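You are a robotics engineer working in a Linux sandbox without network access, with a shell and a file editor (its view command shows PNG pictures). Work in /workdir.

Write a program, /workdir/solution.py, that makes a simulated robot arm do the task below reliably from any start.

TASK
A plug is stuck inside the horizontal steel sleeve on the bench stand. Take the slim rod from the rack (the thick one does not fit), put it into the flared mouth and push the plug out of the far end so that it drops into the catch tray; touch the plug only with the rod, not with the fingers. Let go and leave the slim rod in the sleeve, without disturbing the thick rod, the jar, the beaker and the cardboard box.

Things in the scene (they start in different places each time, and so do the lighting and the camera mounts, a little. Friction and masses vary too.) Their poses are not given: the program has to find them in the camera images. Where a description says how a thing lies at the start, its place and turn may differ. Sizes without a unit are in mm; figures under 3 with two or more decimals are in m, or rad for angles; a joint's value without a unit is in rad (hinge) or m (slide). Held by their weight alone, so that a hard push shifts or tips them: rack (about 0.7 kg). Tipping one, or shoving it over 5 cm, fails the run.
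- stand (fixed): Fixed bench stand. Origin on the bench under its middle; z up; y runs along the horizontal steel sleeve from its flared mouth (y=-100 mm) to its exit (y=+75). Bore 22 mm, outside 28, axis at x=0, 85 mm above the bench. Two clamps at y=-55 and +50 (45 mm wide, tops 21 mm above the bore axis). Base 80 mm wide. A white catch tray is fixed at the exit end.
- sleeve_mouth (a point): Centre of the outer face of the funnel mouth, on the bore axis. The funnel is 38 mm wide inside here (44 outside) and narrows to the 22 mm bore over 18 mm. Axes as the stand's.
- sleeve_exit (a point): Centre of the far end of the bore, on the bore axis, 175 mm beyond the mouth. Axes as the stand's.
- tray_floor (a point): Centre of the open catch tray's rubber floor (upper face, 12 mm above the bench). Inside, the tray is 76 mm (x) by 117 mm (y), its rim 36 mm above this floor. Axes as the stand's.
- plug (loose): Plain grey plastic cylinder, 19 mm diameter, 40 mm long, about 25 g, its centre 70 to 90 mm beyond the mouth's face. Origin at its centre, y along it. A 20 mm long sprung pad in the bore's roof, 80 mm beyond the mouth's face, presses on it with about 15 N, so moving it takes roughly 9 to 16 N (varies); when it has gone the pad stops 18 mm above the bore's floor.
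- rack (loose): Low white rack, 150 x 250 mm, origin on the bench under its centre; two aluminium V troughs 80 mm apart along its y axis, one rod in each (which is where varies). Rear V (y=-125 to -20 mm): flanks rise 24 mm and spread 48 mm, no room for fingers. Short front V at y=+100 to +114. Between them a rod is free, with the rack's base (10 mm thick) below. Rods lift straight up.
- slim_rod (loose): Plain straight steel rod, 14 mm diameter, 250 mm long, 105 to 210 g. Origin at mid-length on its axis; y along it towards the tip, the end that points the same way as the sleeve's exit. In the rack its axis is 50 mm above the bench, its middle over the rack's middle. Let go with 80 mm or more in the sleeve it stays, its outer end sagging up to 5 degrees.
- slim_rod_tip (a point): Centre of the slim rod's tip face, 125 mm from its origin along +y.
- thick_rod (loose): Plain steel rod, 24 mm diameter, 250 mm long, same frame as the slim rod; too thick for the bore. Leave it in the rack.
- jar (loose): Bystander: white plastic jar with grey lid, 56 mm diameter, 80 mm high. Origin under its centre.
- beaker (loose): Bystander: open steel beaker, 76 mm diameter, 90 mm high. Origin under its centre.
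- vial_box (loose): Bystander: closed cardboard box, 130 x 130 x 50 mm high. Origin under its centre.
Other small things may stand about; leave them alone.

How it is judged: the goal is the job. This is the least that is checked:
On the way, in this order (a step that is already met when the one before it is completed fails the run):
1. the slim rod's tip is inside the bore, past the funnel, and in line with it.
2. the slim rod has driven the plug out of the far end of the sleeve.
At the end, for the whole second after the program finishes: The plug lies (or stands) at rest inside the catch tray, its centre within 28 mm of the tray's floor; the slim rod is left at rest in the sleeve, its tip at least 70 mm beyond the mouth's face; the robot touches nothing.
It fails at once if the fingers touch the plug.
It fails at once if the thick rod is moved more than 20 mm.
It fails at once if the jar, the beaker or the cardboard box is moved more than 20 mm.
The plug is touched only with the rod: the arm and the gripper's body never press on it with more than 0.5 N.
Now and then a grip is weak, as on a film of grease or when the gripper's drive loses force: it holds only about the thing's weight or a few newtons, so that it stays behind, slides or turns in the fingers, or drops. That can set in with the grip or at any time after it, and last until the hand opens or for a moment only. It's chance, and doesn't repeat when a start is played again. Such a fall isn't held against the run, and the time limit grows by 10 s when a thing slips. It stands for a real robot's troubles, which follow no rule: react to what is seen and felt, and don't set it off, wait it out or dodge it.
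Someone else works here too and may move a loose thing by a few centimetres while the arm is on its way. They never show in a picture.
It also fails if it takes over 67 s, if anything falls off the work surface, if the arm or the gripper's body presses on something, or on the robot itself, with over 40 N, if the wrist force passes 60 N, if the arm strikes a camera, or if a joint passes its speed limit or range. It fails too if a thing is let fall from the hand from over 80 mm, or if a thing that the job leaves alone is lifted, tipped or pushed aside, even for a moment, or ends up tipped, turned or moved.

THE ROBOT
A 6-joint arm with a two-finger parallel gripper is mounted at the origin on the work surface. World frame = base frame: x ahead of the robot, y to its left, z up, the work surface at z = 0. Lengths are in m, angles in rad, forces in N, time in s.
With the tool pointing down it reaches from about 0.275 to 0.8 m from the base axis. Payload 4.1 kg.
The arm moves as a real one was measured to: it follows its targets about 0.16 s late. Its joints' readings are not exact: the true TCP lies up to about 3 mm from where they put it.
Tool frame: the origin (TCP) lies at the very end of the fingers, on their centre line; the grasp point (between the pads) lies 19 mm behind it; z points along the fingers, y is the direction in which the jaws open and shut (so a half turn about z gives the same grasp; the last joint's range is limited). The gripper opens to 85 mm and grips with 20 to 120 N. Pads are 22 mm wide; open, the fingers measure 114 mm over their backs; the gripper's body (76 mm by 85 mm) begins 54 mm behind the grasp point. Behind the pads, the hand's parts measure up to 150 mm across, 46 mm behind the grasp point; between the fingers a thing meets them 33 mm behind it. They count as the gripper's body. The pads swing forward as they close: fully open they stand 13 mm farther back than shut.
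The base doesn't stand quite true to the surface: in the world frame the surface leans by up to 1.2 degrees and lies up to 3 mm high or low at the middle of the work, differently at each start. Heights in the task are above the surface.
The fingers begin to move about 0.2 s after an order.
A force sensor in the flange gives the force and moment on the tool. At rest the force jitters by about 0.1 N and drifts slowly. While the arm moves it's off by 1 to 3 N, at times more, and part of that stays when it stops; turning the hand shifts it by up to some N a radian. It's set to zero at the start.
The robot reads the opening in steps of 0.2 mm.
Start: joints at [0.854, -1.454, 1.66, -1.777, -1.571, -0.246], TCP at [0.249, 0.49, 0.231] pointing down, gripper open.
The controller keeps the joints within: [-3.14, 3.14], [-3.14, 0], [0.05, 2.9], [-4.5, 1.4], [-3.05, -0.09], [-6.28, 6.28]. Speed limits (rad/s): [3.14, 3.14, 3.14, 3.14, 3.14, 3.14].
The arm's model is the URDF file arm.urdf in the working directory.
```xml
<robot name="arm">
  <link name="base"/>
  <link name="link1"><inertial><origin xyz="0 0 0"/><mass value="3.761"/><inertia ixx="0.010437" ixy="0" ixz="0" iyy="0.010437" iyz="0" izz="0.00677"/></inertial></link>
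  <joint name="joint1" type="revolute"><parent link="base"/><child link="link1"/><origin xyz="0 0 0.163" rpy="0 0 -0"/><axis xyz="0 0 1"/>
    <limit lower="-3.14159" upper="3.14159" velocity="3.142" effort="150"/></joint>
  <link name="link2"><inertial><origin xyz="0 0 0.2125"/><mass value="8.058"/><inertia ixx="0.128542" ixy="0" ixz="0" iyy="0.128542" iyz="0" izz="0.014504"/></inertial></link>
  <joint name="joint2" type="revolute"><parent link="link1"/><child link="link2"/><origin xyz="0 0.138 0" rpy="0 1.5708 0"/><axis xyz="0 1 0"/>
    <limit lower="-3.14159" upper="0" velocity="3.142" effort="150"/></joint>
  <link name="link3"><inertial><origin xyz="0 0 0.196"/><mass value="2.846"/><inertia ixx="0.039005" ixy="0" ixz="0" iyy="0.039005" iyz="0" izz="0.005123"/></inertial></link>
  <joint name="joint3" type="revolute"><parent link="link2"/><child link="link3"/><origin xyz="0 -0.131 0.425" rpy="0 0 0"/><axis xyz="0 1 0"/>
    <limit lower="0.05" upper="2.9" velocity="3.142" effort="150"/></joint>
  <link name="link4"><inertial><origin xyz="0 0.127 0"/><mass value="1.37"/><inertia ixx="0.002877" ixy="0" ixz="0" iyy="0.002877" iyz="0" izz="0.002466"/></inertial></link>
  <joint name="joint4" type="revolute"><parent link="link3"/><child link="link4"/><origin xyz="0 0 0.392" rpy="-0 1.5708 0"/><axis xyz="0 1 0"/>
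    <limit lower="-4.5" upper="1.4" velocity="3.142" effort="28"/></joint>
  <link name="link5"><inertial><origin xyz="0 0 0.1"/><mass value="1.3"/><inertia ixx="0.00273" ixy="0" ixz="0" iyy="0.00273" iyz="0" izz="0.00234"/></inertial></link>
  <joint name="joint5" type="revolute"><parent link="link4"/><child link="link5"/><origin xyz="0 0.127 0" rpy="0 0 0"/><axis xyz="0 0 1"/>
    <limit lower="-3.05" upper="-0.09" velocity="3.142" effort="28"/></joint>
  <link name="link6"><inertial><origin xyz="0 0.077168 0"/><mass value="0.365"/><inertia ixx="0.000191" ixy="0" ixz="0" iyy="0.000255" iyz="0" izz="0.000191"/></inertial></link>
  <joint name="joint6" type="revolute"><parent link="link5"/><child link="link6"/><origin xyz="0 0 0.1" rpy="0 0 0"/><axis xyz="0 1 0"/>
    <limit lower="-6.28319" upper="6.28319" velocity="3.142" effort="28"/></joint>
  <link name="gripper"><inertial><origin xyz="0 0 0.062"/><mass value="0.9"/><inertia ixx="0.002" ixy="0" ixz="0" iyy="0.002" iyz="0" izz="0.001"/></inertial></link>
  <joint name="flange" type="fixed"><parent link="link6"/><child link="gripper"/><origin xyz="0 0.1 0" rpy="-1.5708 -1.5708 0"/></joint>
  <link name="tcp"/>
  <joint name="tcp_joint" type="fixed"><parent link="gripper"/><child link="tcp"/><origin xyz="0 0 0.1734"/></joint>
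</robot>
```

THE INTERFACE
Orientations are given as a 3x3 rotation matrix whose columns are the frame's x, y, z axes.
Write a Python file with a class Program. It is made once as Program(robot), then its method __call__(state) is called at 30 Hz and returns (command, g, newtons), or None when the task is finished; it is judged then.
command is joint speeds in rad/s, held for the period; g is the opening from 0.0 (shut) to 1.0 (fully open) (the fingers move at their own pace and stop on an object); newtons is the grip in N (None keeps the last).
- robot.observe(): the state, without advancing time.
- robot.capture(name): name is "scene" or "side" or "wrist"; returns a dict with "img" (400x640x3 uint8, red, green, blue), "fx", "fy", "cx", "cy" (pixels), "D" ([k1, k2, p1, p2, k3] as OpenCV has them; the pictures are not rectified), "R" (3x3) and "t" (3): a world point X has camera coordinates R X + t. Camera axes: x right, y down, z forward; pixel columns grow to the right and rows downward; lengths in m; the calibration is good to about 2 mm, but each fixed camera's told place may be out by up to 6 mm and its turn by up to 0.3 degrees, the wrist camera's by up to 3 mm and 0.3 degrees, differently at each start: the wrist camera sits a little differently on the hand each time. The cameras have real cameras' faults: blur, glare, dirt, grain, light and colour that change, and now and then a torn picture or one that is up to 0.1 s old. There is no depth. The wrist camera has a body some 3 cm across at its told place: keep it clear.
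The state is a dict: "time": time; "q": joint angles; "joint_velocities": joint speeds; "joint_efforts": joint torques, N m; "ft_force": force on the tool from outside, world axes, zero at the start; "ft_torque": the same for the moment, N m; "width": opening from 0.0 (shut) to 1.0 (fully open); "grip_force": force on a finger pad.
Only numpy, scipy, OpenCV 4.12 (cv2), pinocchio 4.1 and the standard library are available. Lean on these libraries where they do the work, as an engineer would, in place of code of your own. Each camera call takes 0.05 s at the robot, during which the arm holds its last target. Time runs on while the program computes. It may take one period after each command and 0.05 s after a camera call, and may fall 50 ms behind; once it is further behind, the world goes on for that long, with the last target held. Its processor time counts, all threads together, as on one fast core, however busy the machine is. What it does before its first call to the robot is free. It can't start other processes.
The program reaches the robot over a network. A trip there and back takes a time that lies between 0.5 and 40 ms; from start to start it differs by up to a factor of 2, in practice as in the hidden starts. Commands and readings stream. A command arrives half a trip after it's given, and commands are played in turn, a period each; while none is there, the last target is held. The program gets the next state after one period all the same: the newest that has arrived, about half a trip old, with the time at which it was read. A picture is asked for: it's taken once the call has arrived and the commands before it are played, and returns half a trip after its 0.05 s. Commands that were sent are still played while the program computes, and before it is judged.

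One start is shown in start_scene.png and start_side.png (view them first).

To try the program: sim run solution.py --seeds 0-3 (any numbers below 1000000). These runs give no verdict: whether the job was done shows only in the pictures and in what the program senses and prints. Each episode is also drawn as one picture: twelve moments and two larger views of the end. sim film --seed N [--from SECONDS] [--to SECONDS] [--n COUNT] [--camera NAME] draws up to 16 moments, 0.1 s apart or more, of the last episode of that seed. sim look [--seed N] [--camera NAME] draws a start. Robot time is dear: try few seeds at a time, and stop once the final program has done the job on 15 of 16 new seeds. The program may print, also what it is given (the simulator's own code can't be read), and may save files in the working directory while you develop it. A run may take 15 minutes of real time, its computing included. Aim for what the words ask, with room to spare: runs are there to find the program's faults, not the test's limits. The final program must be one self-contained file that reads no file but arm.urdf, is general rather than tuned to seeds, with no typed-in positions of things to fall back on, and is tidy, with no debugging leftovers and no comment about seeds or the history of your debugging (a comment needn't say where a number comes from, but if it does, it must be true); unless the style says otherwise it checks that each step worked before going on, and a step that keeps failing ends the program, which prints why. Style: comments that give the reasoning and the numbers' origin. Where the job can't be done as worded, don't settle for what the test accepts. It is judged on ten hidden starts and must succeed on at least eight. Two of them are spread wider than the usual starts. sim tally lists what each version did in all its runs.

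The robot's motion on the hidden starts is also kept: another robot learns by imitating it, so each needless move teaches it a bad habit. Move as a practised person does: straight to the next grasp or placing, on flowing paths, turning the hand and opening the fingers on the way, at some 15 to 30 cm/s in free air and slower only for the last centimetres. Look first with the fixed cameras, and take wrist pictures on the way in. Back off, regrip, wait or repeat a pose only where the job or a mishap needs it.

View /workdir/start_scene.png

View /workdir/start_side.png

```bash
cd /workdir; ls -la; sim --help; sim run --help; sim look --help; sim film --help; nproc; python3 -V; python3 -c "import matplotlib; print(matplotlib.__version__)"
```

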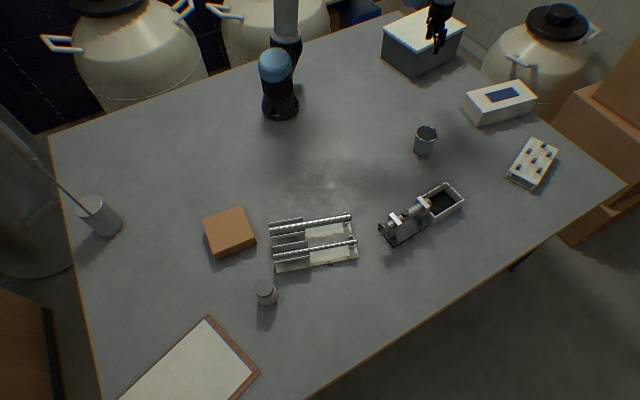

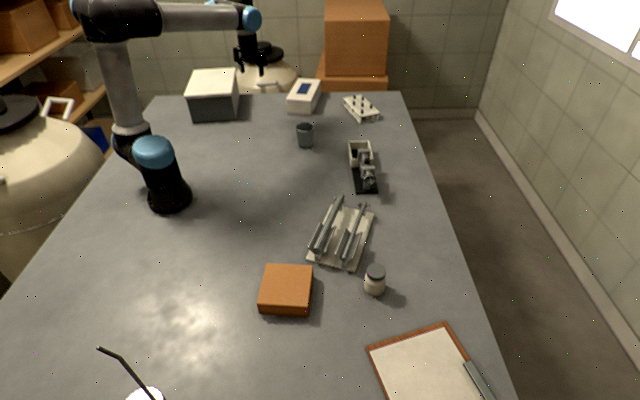

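```text
total 712
drwxr-xr-x  3 agent agent   4096 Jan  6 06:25 .
drwxr-xr-x 23 root  root    4096 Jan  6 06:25 ..
-rw-r--r--  1 agent agent   2853 Jan  1  1970 arm.urdf
drwxr-xr-x  2 agent agent   4096 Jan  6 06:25 pics
-rw-r--r--  1 agent agent 322776 Jan  1  1970 start_scene.png
-rw-r--r--  1 agent agent 387764 Jan  1  1970 start_side.png
usage: sim [-h] {run,look,film,tally} ...

positional arguments:
  {run,look,film,tally}

options:
  -h, --help            show this help message and exit
usage: sim run [-h] [--seeds SEEDS] [--film] program

positional arguments:
  program

options:
  -h, --help     show this help message and exit
  --seeds SEEDS
  --film
usage: sim look [-h] [--seed SEED] [--camera CAMERA]

options:
  -h, --help       show this help message and exit
  --seed SEED
  --camera CAMERA
usage: sim film [-h] [--seed SEED] [--from START] [--to STOP] [--n N]
                [--camera CAMERA]

options:
  -h, --help       show this help message and exit
  --seed SEED
  --from START
  --to STOP
  --n N
  --camera CAMERA
4
Python 3.13.15
Traceback (most recent call last):
  File "<string>", line 1, in <module>
    import matplotlib; print(matplotlib.__version__)
    ^^^^^^^^^^^^^^^^^
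ModuleNotFoundError: No module named 'matplotlib'
```

```bash
cd /workdir; for s in 0 1 2; do sim look --seed $s; done; sim look --seed 0 --camera wrist; ls pics; sim tally; python3 -c "import cv2, pinocchio, scipy; print(cv2.__version__, scipy.__version__)"
```

```text
picture: /workdir/pics/look_1.png
picture: /workdir/pics/look_2.png
picture: /workdir/pics/look_3.png
picture: /workdir/pics/look_4.png
look_1.png
look_2.png
look_3.png
look_4.png
no runs yet
4.12.0 1.16.1
```

View /workdir/pics/look_1.png

View /workdir/pics/look_2.png

View /workdir/pics/look_3.png

View /workdir/pics/look_4.png

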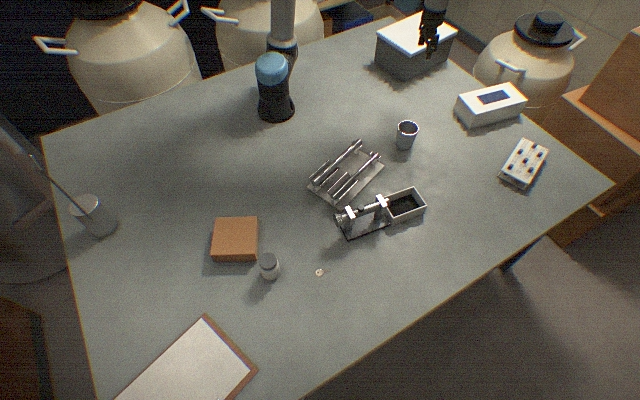

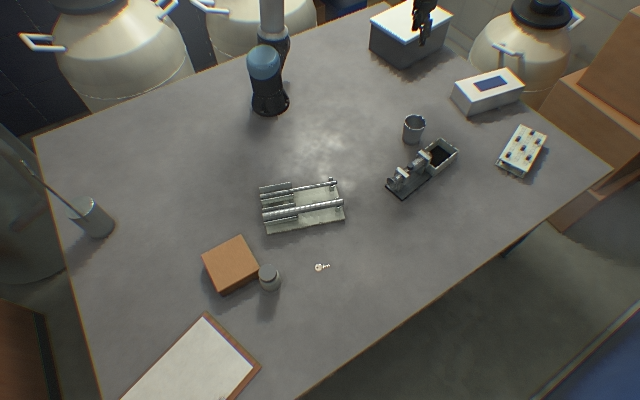

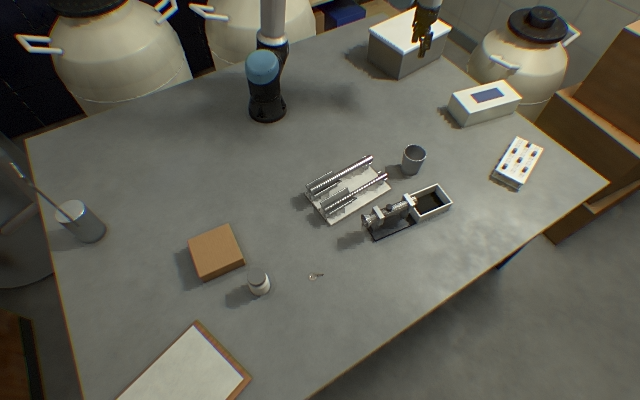

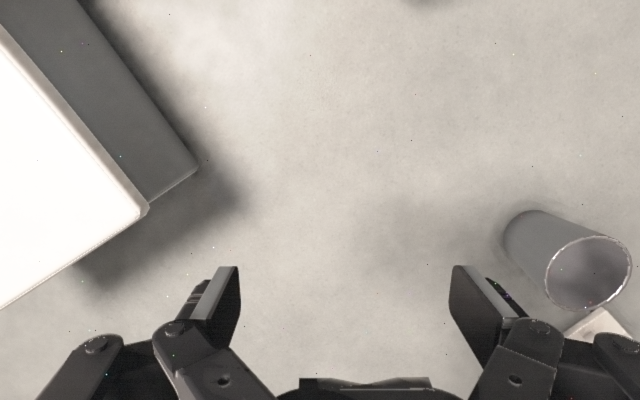

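```bash
cd /workdir; mkdir -p dev data; cat > dev/grab.py <<'E'
import numpy as np, pickle, os, time
class Program:
    def __init__(s, robot):
        s.r=robot
    def __call__(s, st):
        d={'state':st,'caps':[]}
        for n in ['scene','side','wrist','scene','side']:
            c=s.r.capture(n); d['caps'].append((n,c))
        k=len(os.listdir('/workdir/data'))
        pickle.dump(d,open('/workdir/data/g_%d.pkl'%time.time_ns(),'wb'))
        for n,c in d['caps'][:3]:
            print(n,{k:np.round(v,4).tolist() for k,v in c.items() if k!='img'}, 'pos',np.round(-np.array(c['R']).T@c['t'],4))
        print(st)
        return None
E
time sim run dev/grab.py --seeds 0-1; ls data pics
```

```text
seed 0: ran (1.56 s)
  peaks (forces smoothed over 0.04 s; joint_speed as a share of its limit): {'wrist_N': 0.02, 'joint_speed': 0.0}
  printed:
    scene {'fx': 360.0944, 'fy': 359.6389, 'cx': 323.3778, 'cy': 199.7389, 'D': [-0.0562, 0.0644, 0.0006, 0.0008, -0.0208], 'R': [[0.5218, 0.8529, 0.0138], [0.7027, -0.4206, -0.5739], [-0.4837, 0.3092, -0.8188]], 't': [-0.1925, -0.3571, 1.4614]} pos [ 1.0582 -0.4379  0.9943]
    side {'fx': 366.18, 'fy': 366.23, 'cx': 321.49, 'cy': 195.12, 'D': [-0.033, 0.0374, 0.0003, -0.0001, -0.013], 'R': [[0.9998, -0.013, -0.0123], [-0.0178, -0.6476, -0.7618], [0.0019, 0.7619, -0.6477]], 't': [-0.5248, 0.0123, 1.2742]} pos [ 0.5224 -0.9696  0.8283]
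    wrist {'fx': 359.6222, 'fy': 360.9111, 'cx': 319.5, 'cy': 199.5, 'D': [-0.0654, 0.06, 0.0, 0.0, 0.0], 'R': [[0.8911, -0.4539, 0.0006], [-0.435, -0.8536, 0.2867], [-0.1296, -0.2557, -0.958]], 't': [0.0089, 0.4902, 0.5366]} pos [0.2749 0.5597 0.3735]
    {'time': 0.0, 'q': array([ 0.853872, -1.453512,  1.660044, -1.777296, -1.5708  , -0.246168]), 'joint_velocities': array([ 4.27265987e-04, -1.12273734e-04, -6.23768159e-04, -6.65217077e-05,
           -3.53956864e-04, -9.20693167e-05]), 'joint_efforts': array([-8.89854710e-02, -2.81508723e+01, -2.26540267e+01, -2.51296745e+00,
           -1.20382144e-02,  2.50370308e-03]), 'ft_force': array([0., 0., 0.]), 'ft_torque': array([-4.92791875e-05, -6.93373912e-04,  4.19429090e-04]), 'grip_force': 0.0, 'width': 0.9989461358313818}
seed 1: ran (1.56 s)
  peaks (forces smoothed over 0.04 s; joint_speed as a share of its limit): {'wrist_N': 0.02, 'joint_speed': 0.0}
  printed:
    scene {'fx': 360.0944, 'fy': 359.6389, 'cx': 323.3778, 'cy': 199.7389, 'D': [-0.0562, 0.0644, 0.0006, 0.0008, -0.0208], 'R': [[0.542, 0.8402, -0.0196], [0.698, -0.463, -0.5462], [-0.468, 0.2823, -0.8374]], 't': [-0.214, -0.3868, 1.4368]} pos [ 1.0584 -0.4049  0.9877]
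    side {'fx': 366.18, 'fy': 366.23, 'cx': 321.49, 'cy': 195.12, 'D': [-0.033, 0.0374, 0.0003, -0.0001, -0.013], 'R': [[0.9994, 0.0271, -0.0231], [-0.0001, -0.6458, -0.7635], [-0.0357, 0.763, -0.6454]], 't': [-0.5067, 0.0138, 1.2905]} pos [ 0.5524 -0.962   0.8317]
    wrist {'fx': 359.6222, 'fy': 360.9111, 'cx': 319.5, 'cy': 199.5, 'D': [-0.0654, 0.06, 0.0, 0.0, 0.0], 'R': [[0.8911, -0.4539, 0.0006], [-0.435, -0.8536, 0.2867], [-0.1296, -0.2557, -0.958]], 't': [0.0089, 0.4902, 0.5366]} pos [0.2749 0.5597 0.3735]
    {'time': 0.0, 'q': array([ 0.853908, -1.453488,  1.660008, -1.77732 , -1.570788, -0.246084]), 'joint_velocities': array([ 4.23643097e-05,  7.75845373e-05, -1.93241142e-04, -2.07017852e-04,
            6.45891219e-04,  4.69748034e-04]), 'joint_efforts': array([-5.23751581e-01, -2.73800671e+01, -2.27641132e+01, -2.54434572e+00,
           -1.13004422e-02,  5.98012041e-03]), 'ft_force': array([0., 0., 0.]), 'ft_torque': array([0.0080366 , 0.00535742, 0.00302828]), 'grip_force': 0.0, 'width': 0.9989461358313818}
2 run
data:
g_1799216808580456577.pkl
g_1799216808904984648.pkl

pics:
look_1.png
look_2.png
look_3.png
look_4.png

real	0m11.847s
user	0m0.055s
sys	0m0.017s
```

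```bash
cd /workdir; sim run dev/grab.py --seeds 2-19 | grep -c ran; cat > dev/common.py <<'E'
import numpy as np, pickle, glob, cv2
def load(i):
    return pickle.load(open(sorted(glob.glob('/workdir/data/g_*.pkl'))[i],'rb'))
def proj(c,P):
    P=np.asarray(P,float).reshape(-1,3)
    K=np.array([[c['fx'],0,c['cx']],[0,c['fy'],c['cy']],[0,0,1]])
    return cv2.projectPoints(P,cv2.Rodrigues(np.array(c['R']))[0],np.array(c['t']),K,np.array(c['D']))[0].reshape(-1,2)
def ortho(c,z,x0=0.2,x1=0.9,y0=-0.5,y1=0.5,res=0.002):
    xs=np.arange(x0,x1,res); ys=np.arange(y0,y1,res)
    Y,X=np.meshgrid(ys,xs)
    uv=proj(c,np.stack([X,Y,0*X+z],-1)).reshape(*X.shape,2).astype(np.float32)
    return cv2.remap(c['img'],uv[...,0],uv[...,1],cv2.INTER_CUBIC)
def save(n,im): cv2.imwrite('/workdir/pics/'+n+'.png',im[...,::-1])
E
cd dev; python3 -c "
from common import *
ims=[ortho(load(i)['caps'][0][1],0.03,res=0.0025) for i in range(20)]
save('o',np.vstack([np.hstack(ims[i:i+4]) for i in range(0,20,4)]))
ims=[ortho(load(i)['caps'][1][1],0.03,res=0.0025) for i in range(20)]
save('o2',np.vstack([np.hstack(ims[i:i+4]) for i in range(0,20,4)]))
"
```

View /workdir/pics/o.png

View /workdir/pics/o2.png

```text
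18
```

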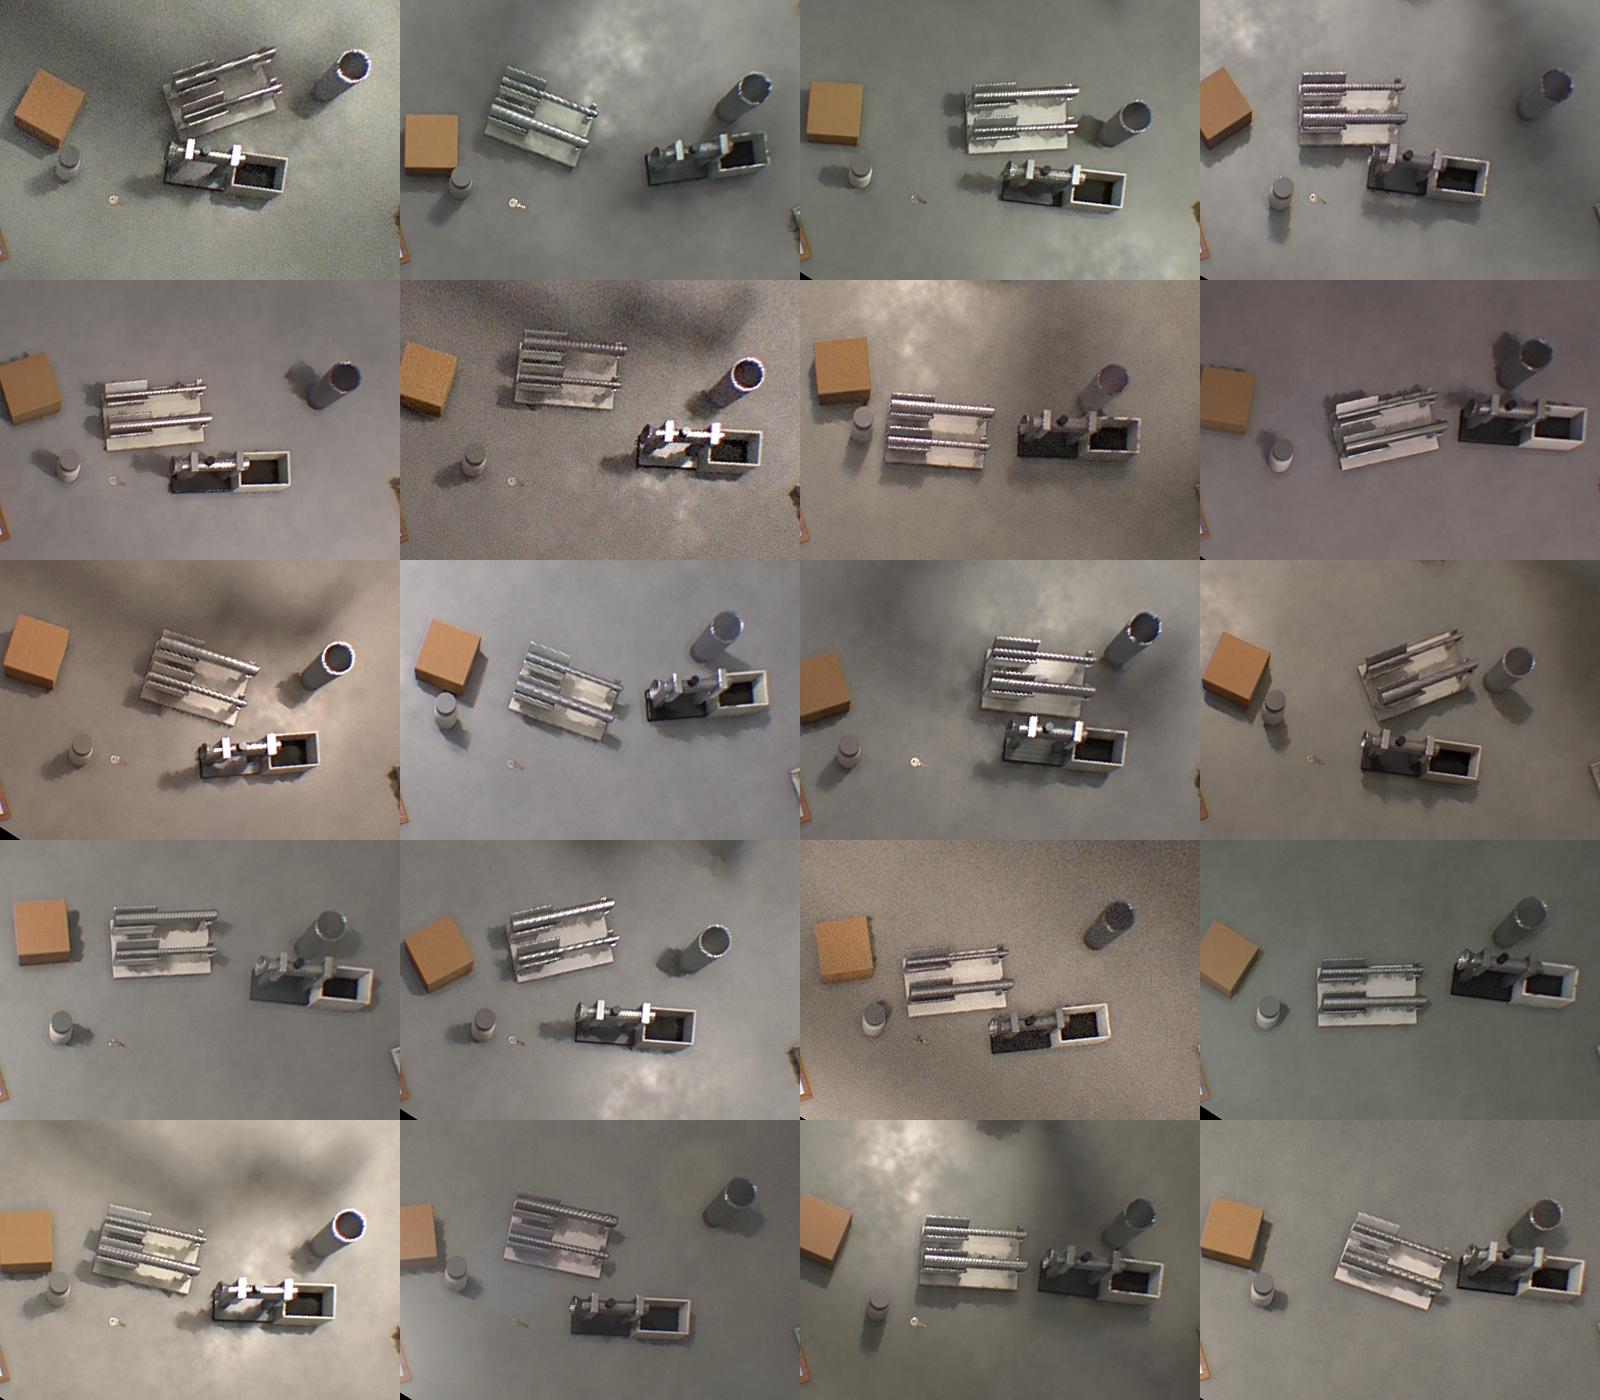

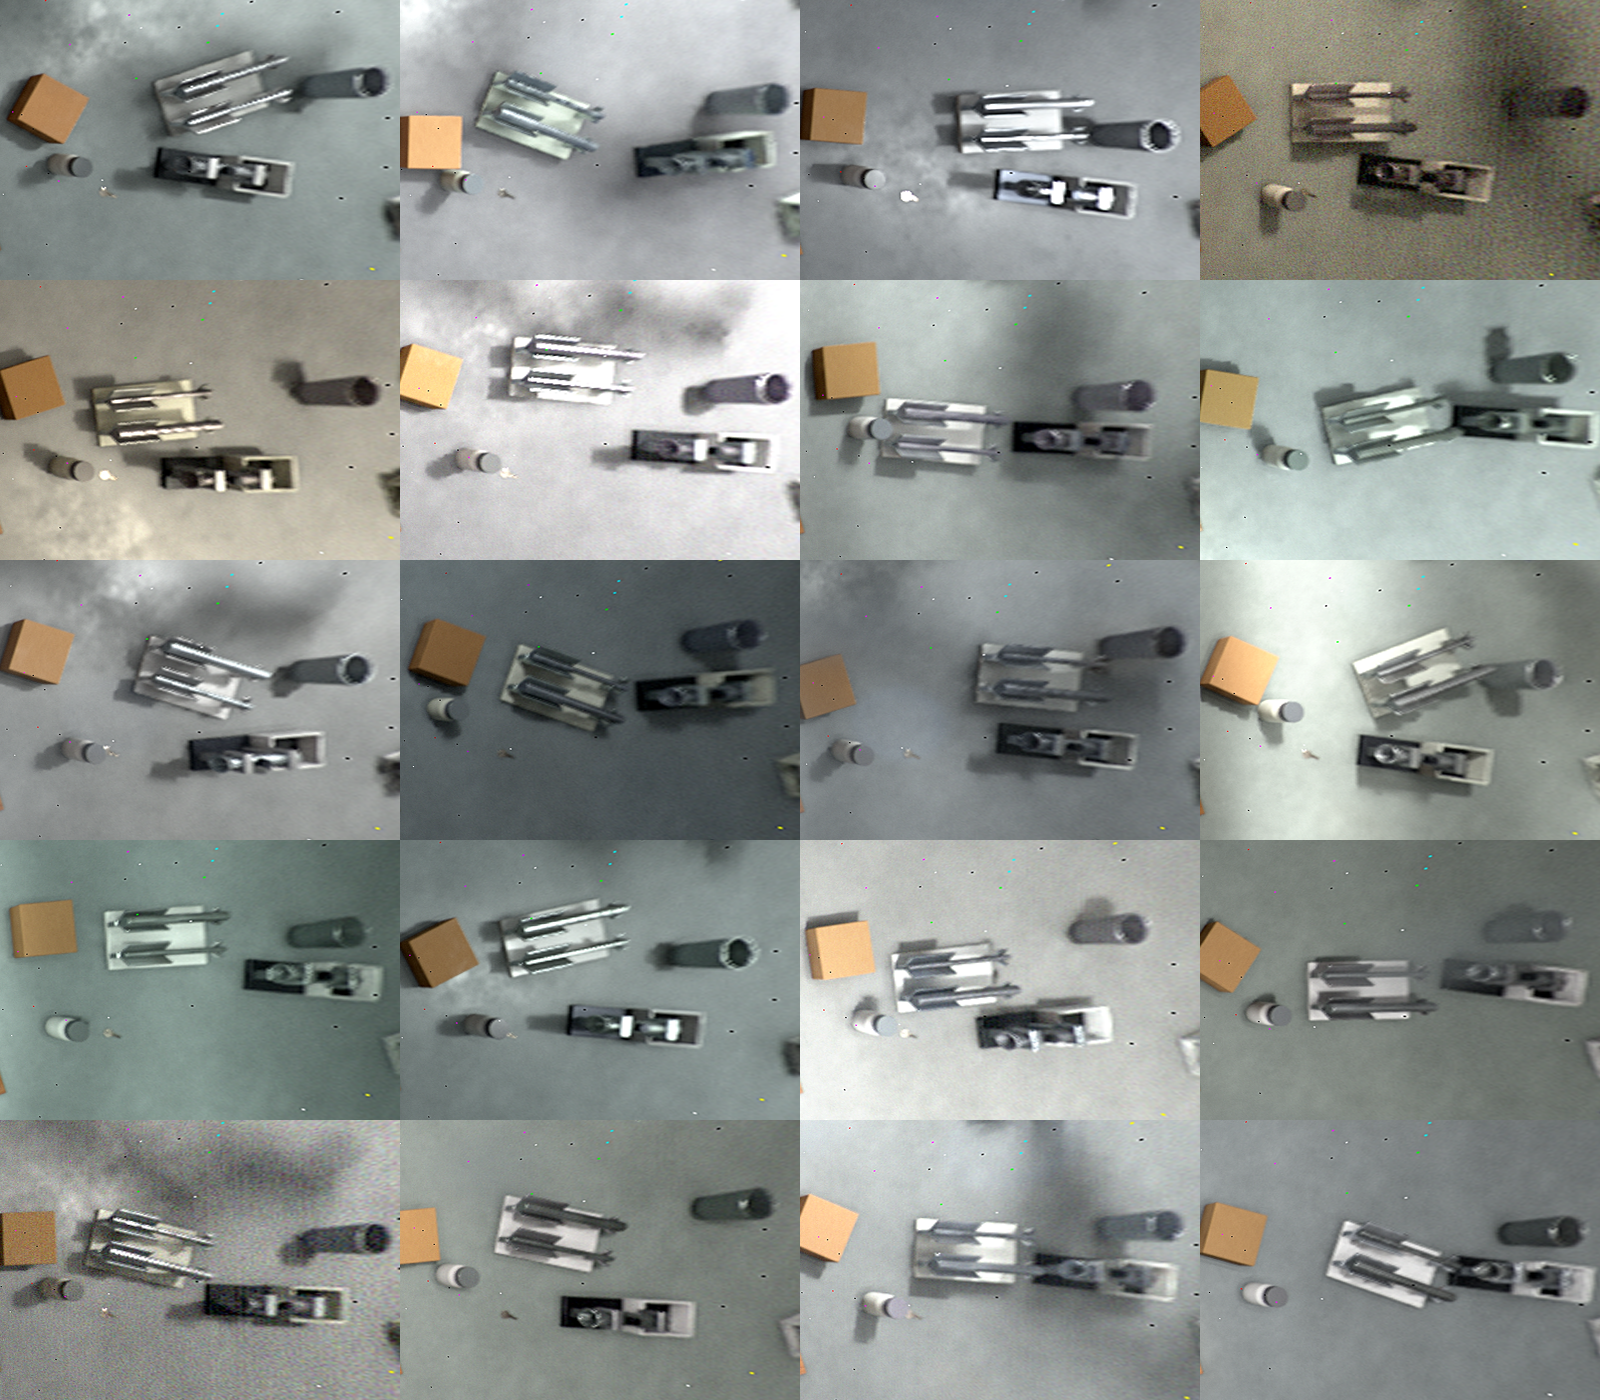

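```bash
cd /workdir; cat > dev/fly.py <<'E'
import numpy as np, pickle, time, pinocchio as pin
DT=1/30
class Program:
    def __init__(s, robot):
        s.r=robot; s.m=pin.buildModelFromUrdf('arm.urdf'); s.d=s.m.createData(); s.f=s.m.getFrameId('tcp')
        s.g=None; s.log=[]; s.caps=[]; s.open=1.0
    def fk(s,q):
        pin.framesForwardKinematics(s.m,s.d,q); return s.d.oMf[s.f].copy()
    def ik(s,T,q):
        for i in range(4):
            C=s.fk(q); e=np.r_[T.translation-C.translation,pin.log3(T.rotation@C.rotation.T)]
            q=q+np.linalg.solve(pin.computeFrameJacobian(s.m,s.d,q,s.f,pin.LOCAL_WORLD_ALIGNED),e)
        return q
    def cap(s,n):
        c=s.r.capture(n); s.caps.append((n,c,s.st,s.r.observe()))
    def move(s,p,yaw,T,shots=()):
        A=s.fk(s.q); 
        R=pin.exp3(np.array([0,0,yaw]))@s.R0
        n=int(T/DT)
        for i in range(1,n+1):
            u=i/n; u=u**3*(10-15*u+6*u*u)
            B=pin.SE3(pin.exp3(u*pin.log3(R@A.rotation.T))@A.rotation,A.translation+u*(np.array(p)-A.translation))
            q=s.ik(B,s.q); dq=(q-s.q)/DT; s.q=q
            yield dq
            if i in shots: s.cap('wrist')
        for i in range(9): yield np.zeros(6)
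        s.cap('wrist')
    def run(s):
        s.q=s.st['q'].copy(); print(s.fk(s.q))
        R=s.fk(s.q).rotation; sg=np.sign(R[1,0])
        s.R0=np.array([[0,sg,0],[sg,0,0],[0,0,-1.]])
        for n in ['scene','side','wrist']: s.cap(n)
        yield from s.move([.5,.25,.2],0,1.6,(20,30))
        yield from s.move([.6,.28,.15],0,.8)
        yield from s.move([.6,.14,.15],0,.8)
        yield from s.move([.6,.05,.12],0,.8)
        yield from s.move([.7,.14,.14],0.3,.9)
        yield from s.move([.5,-.15,.22],-.3,1.7,(15,25,35))
        yield from s.move([.5,-.12,.13],-.3,.8)
        s.open=.165
        yield from s.move([.55,-.25,.13],-.3,.9)
        pickle.dump((s.log,s.caps),open('/workdir/data/fly.pkl','wb'))
    def __call__(s, st):
        s.st=st
        if s.g is None: s.g=s.run()
        dq=next(s.g,None)
        if dq is None: return None
        s.log.append((st,s.q.copy()))
        return dq,s.open,40
E
sim run dev/fly.py --seeds 1; cd dev; python3 -c "
from common import *
log,caps=pickle.load(open('../data/fly.pkl','rb'))
ims=[c[1]['img'] for c in caps[3:]]
print(len(ims))
save('o',np.vstack([np.hstack(ims[i:i+3]) for i in range(0,12,3)]))
save('o2',ims[12])
"
```

View /workdir/pics/o.png

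View /workdir/pics/o2.png

```text
seed 1: ran (12.82 s)
  peaks (forces smoothed over 0.04 s; joint_speed as a share of its limit): {'wrist_N': 1.93, 'joint_speed': 0.39}
  printed:
      R =
          0.4536     0.891205 -5.41706e-06
        0.891205      -0.4536  1.03583e-06
    -1.53404e-06 -5.29756e-06           -1
      p = 0.249457  0.49016 0.231296
seed 1 drawn, picture: /workdir/pics/film_21_1.png
1 run
13
```

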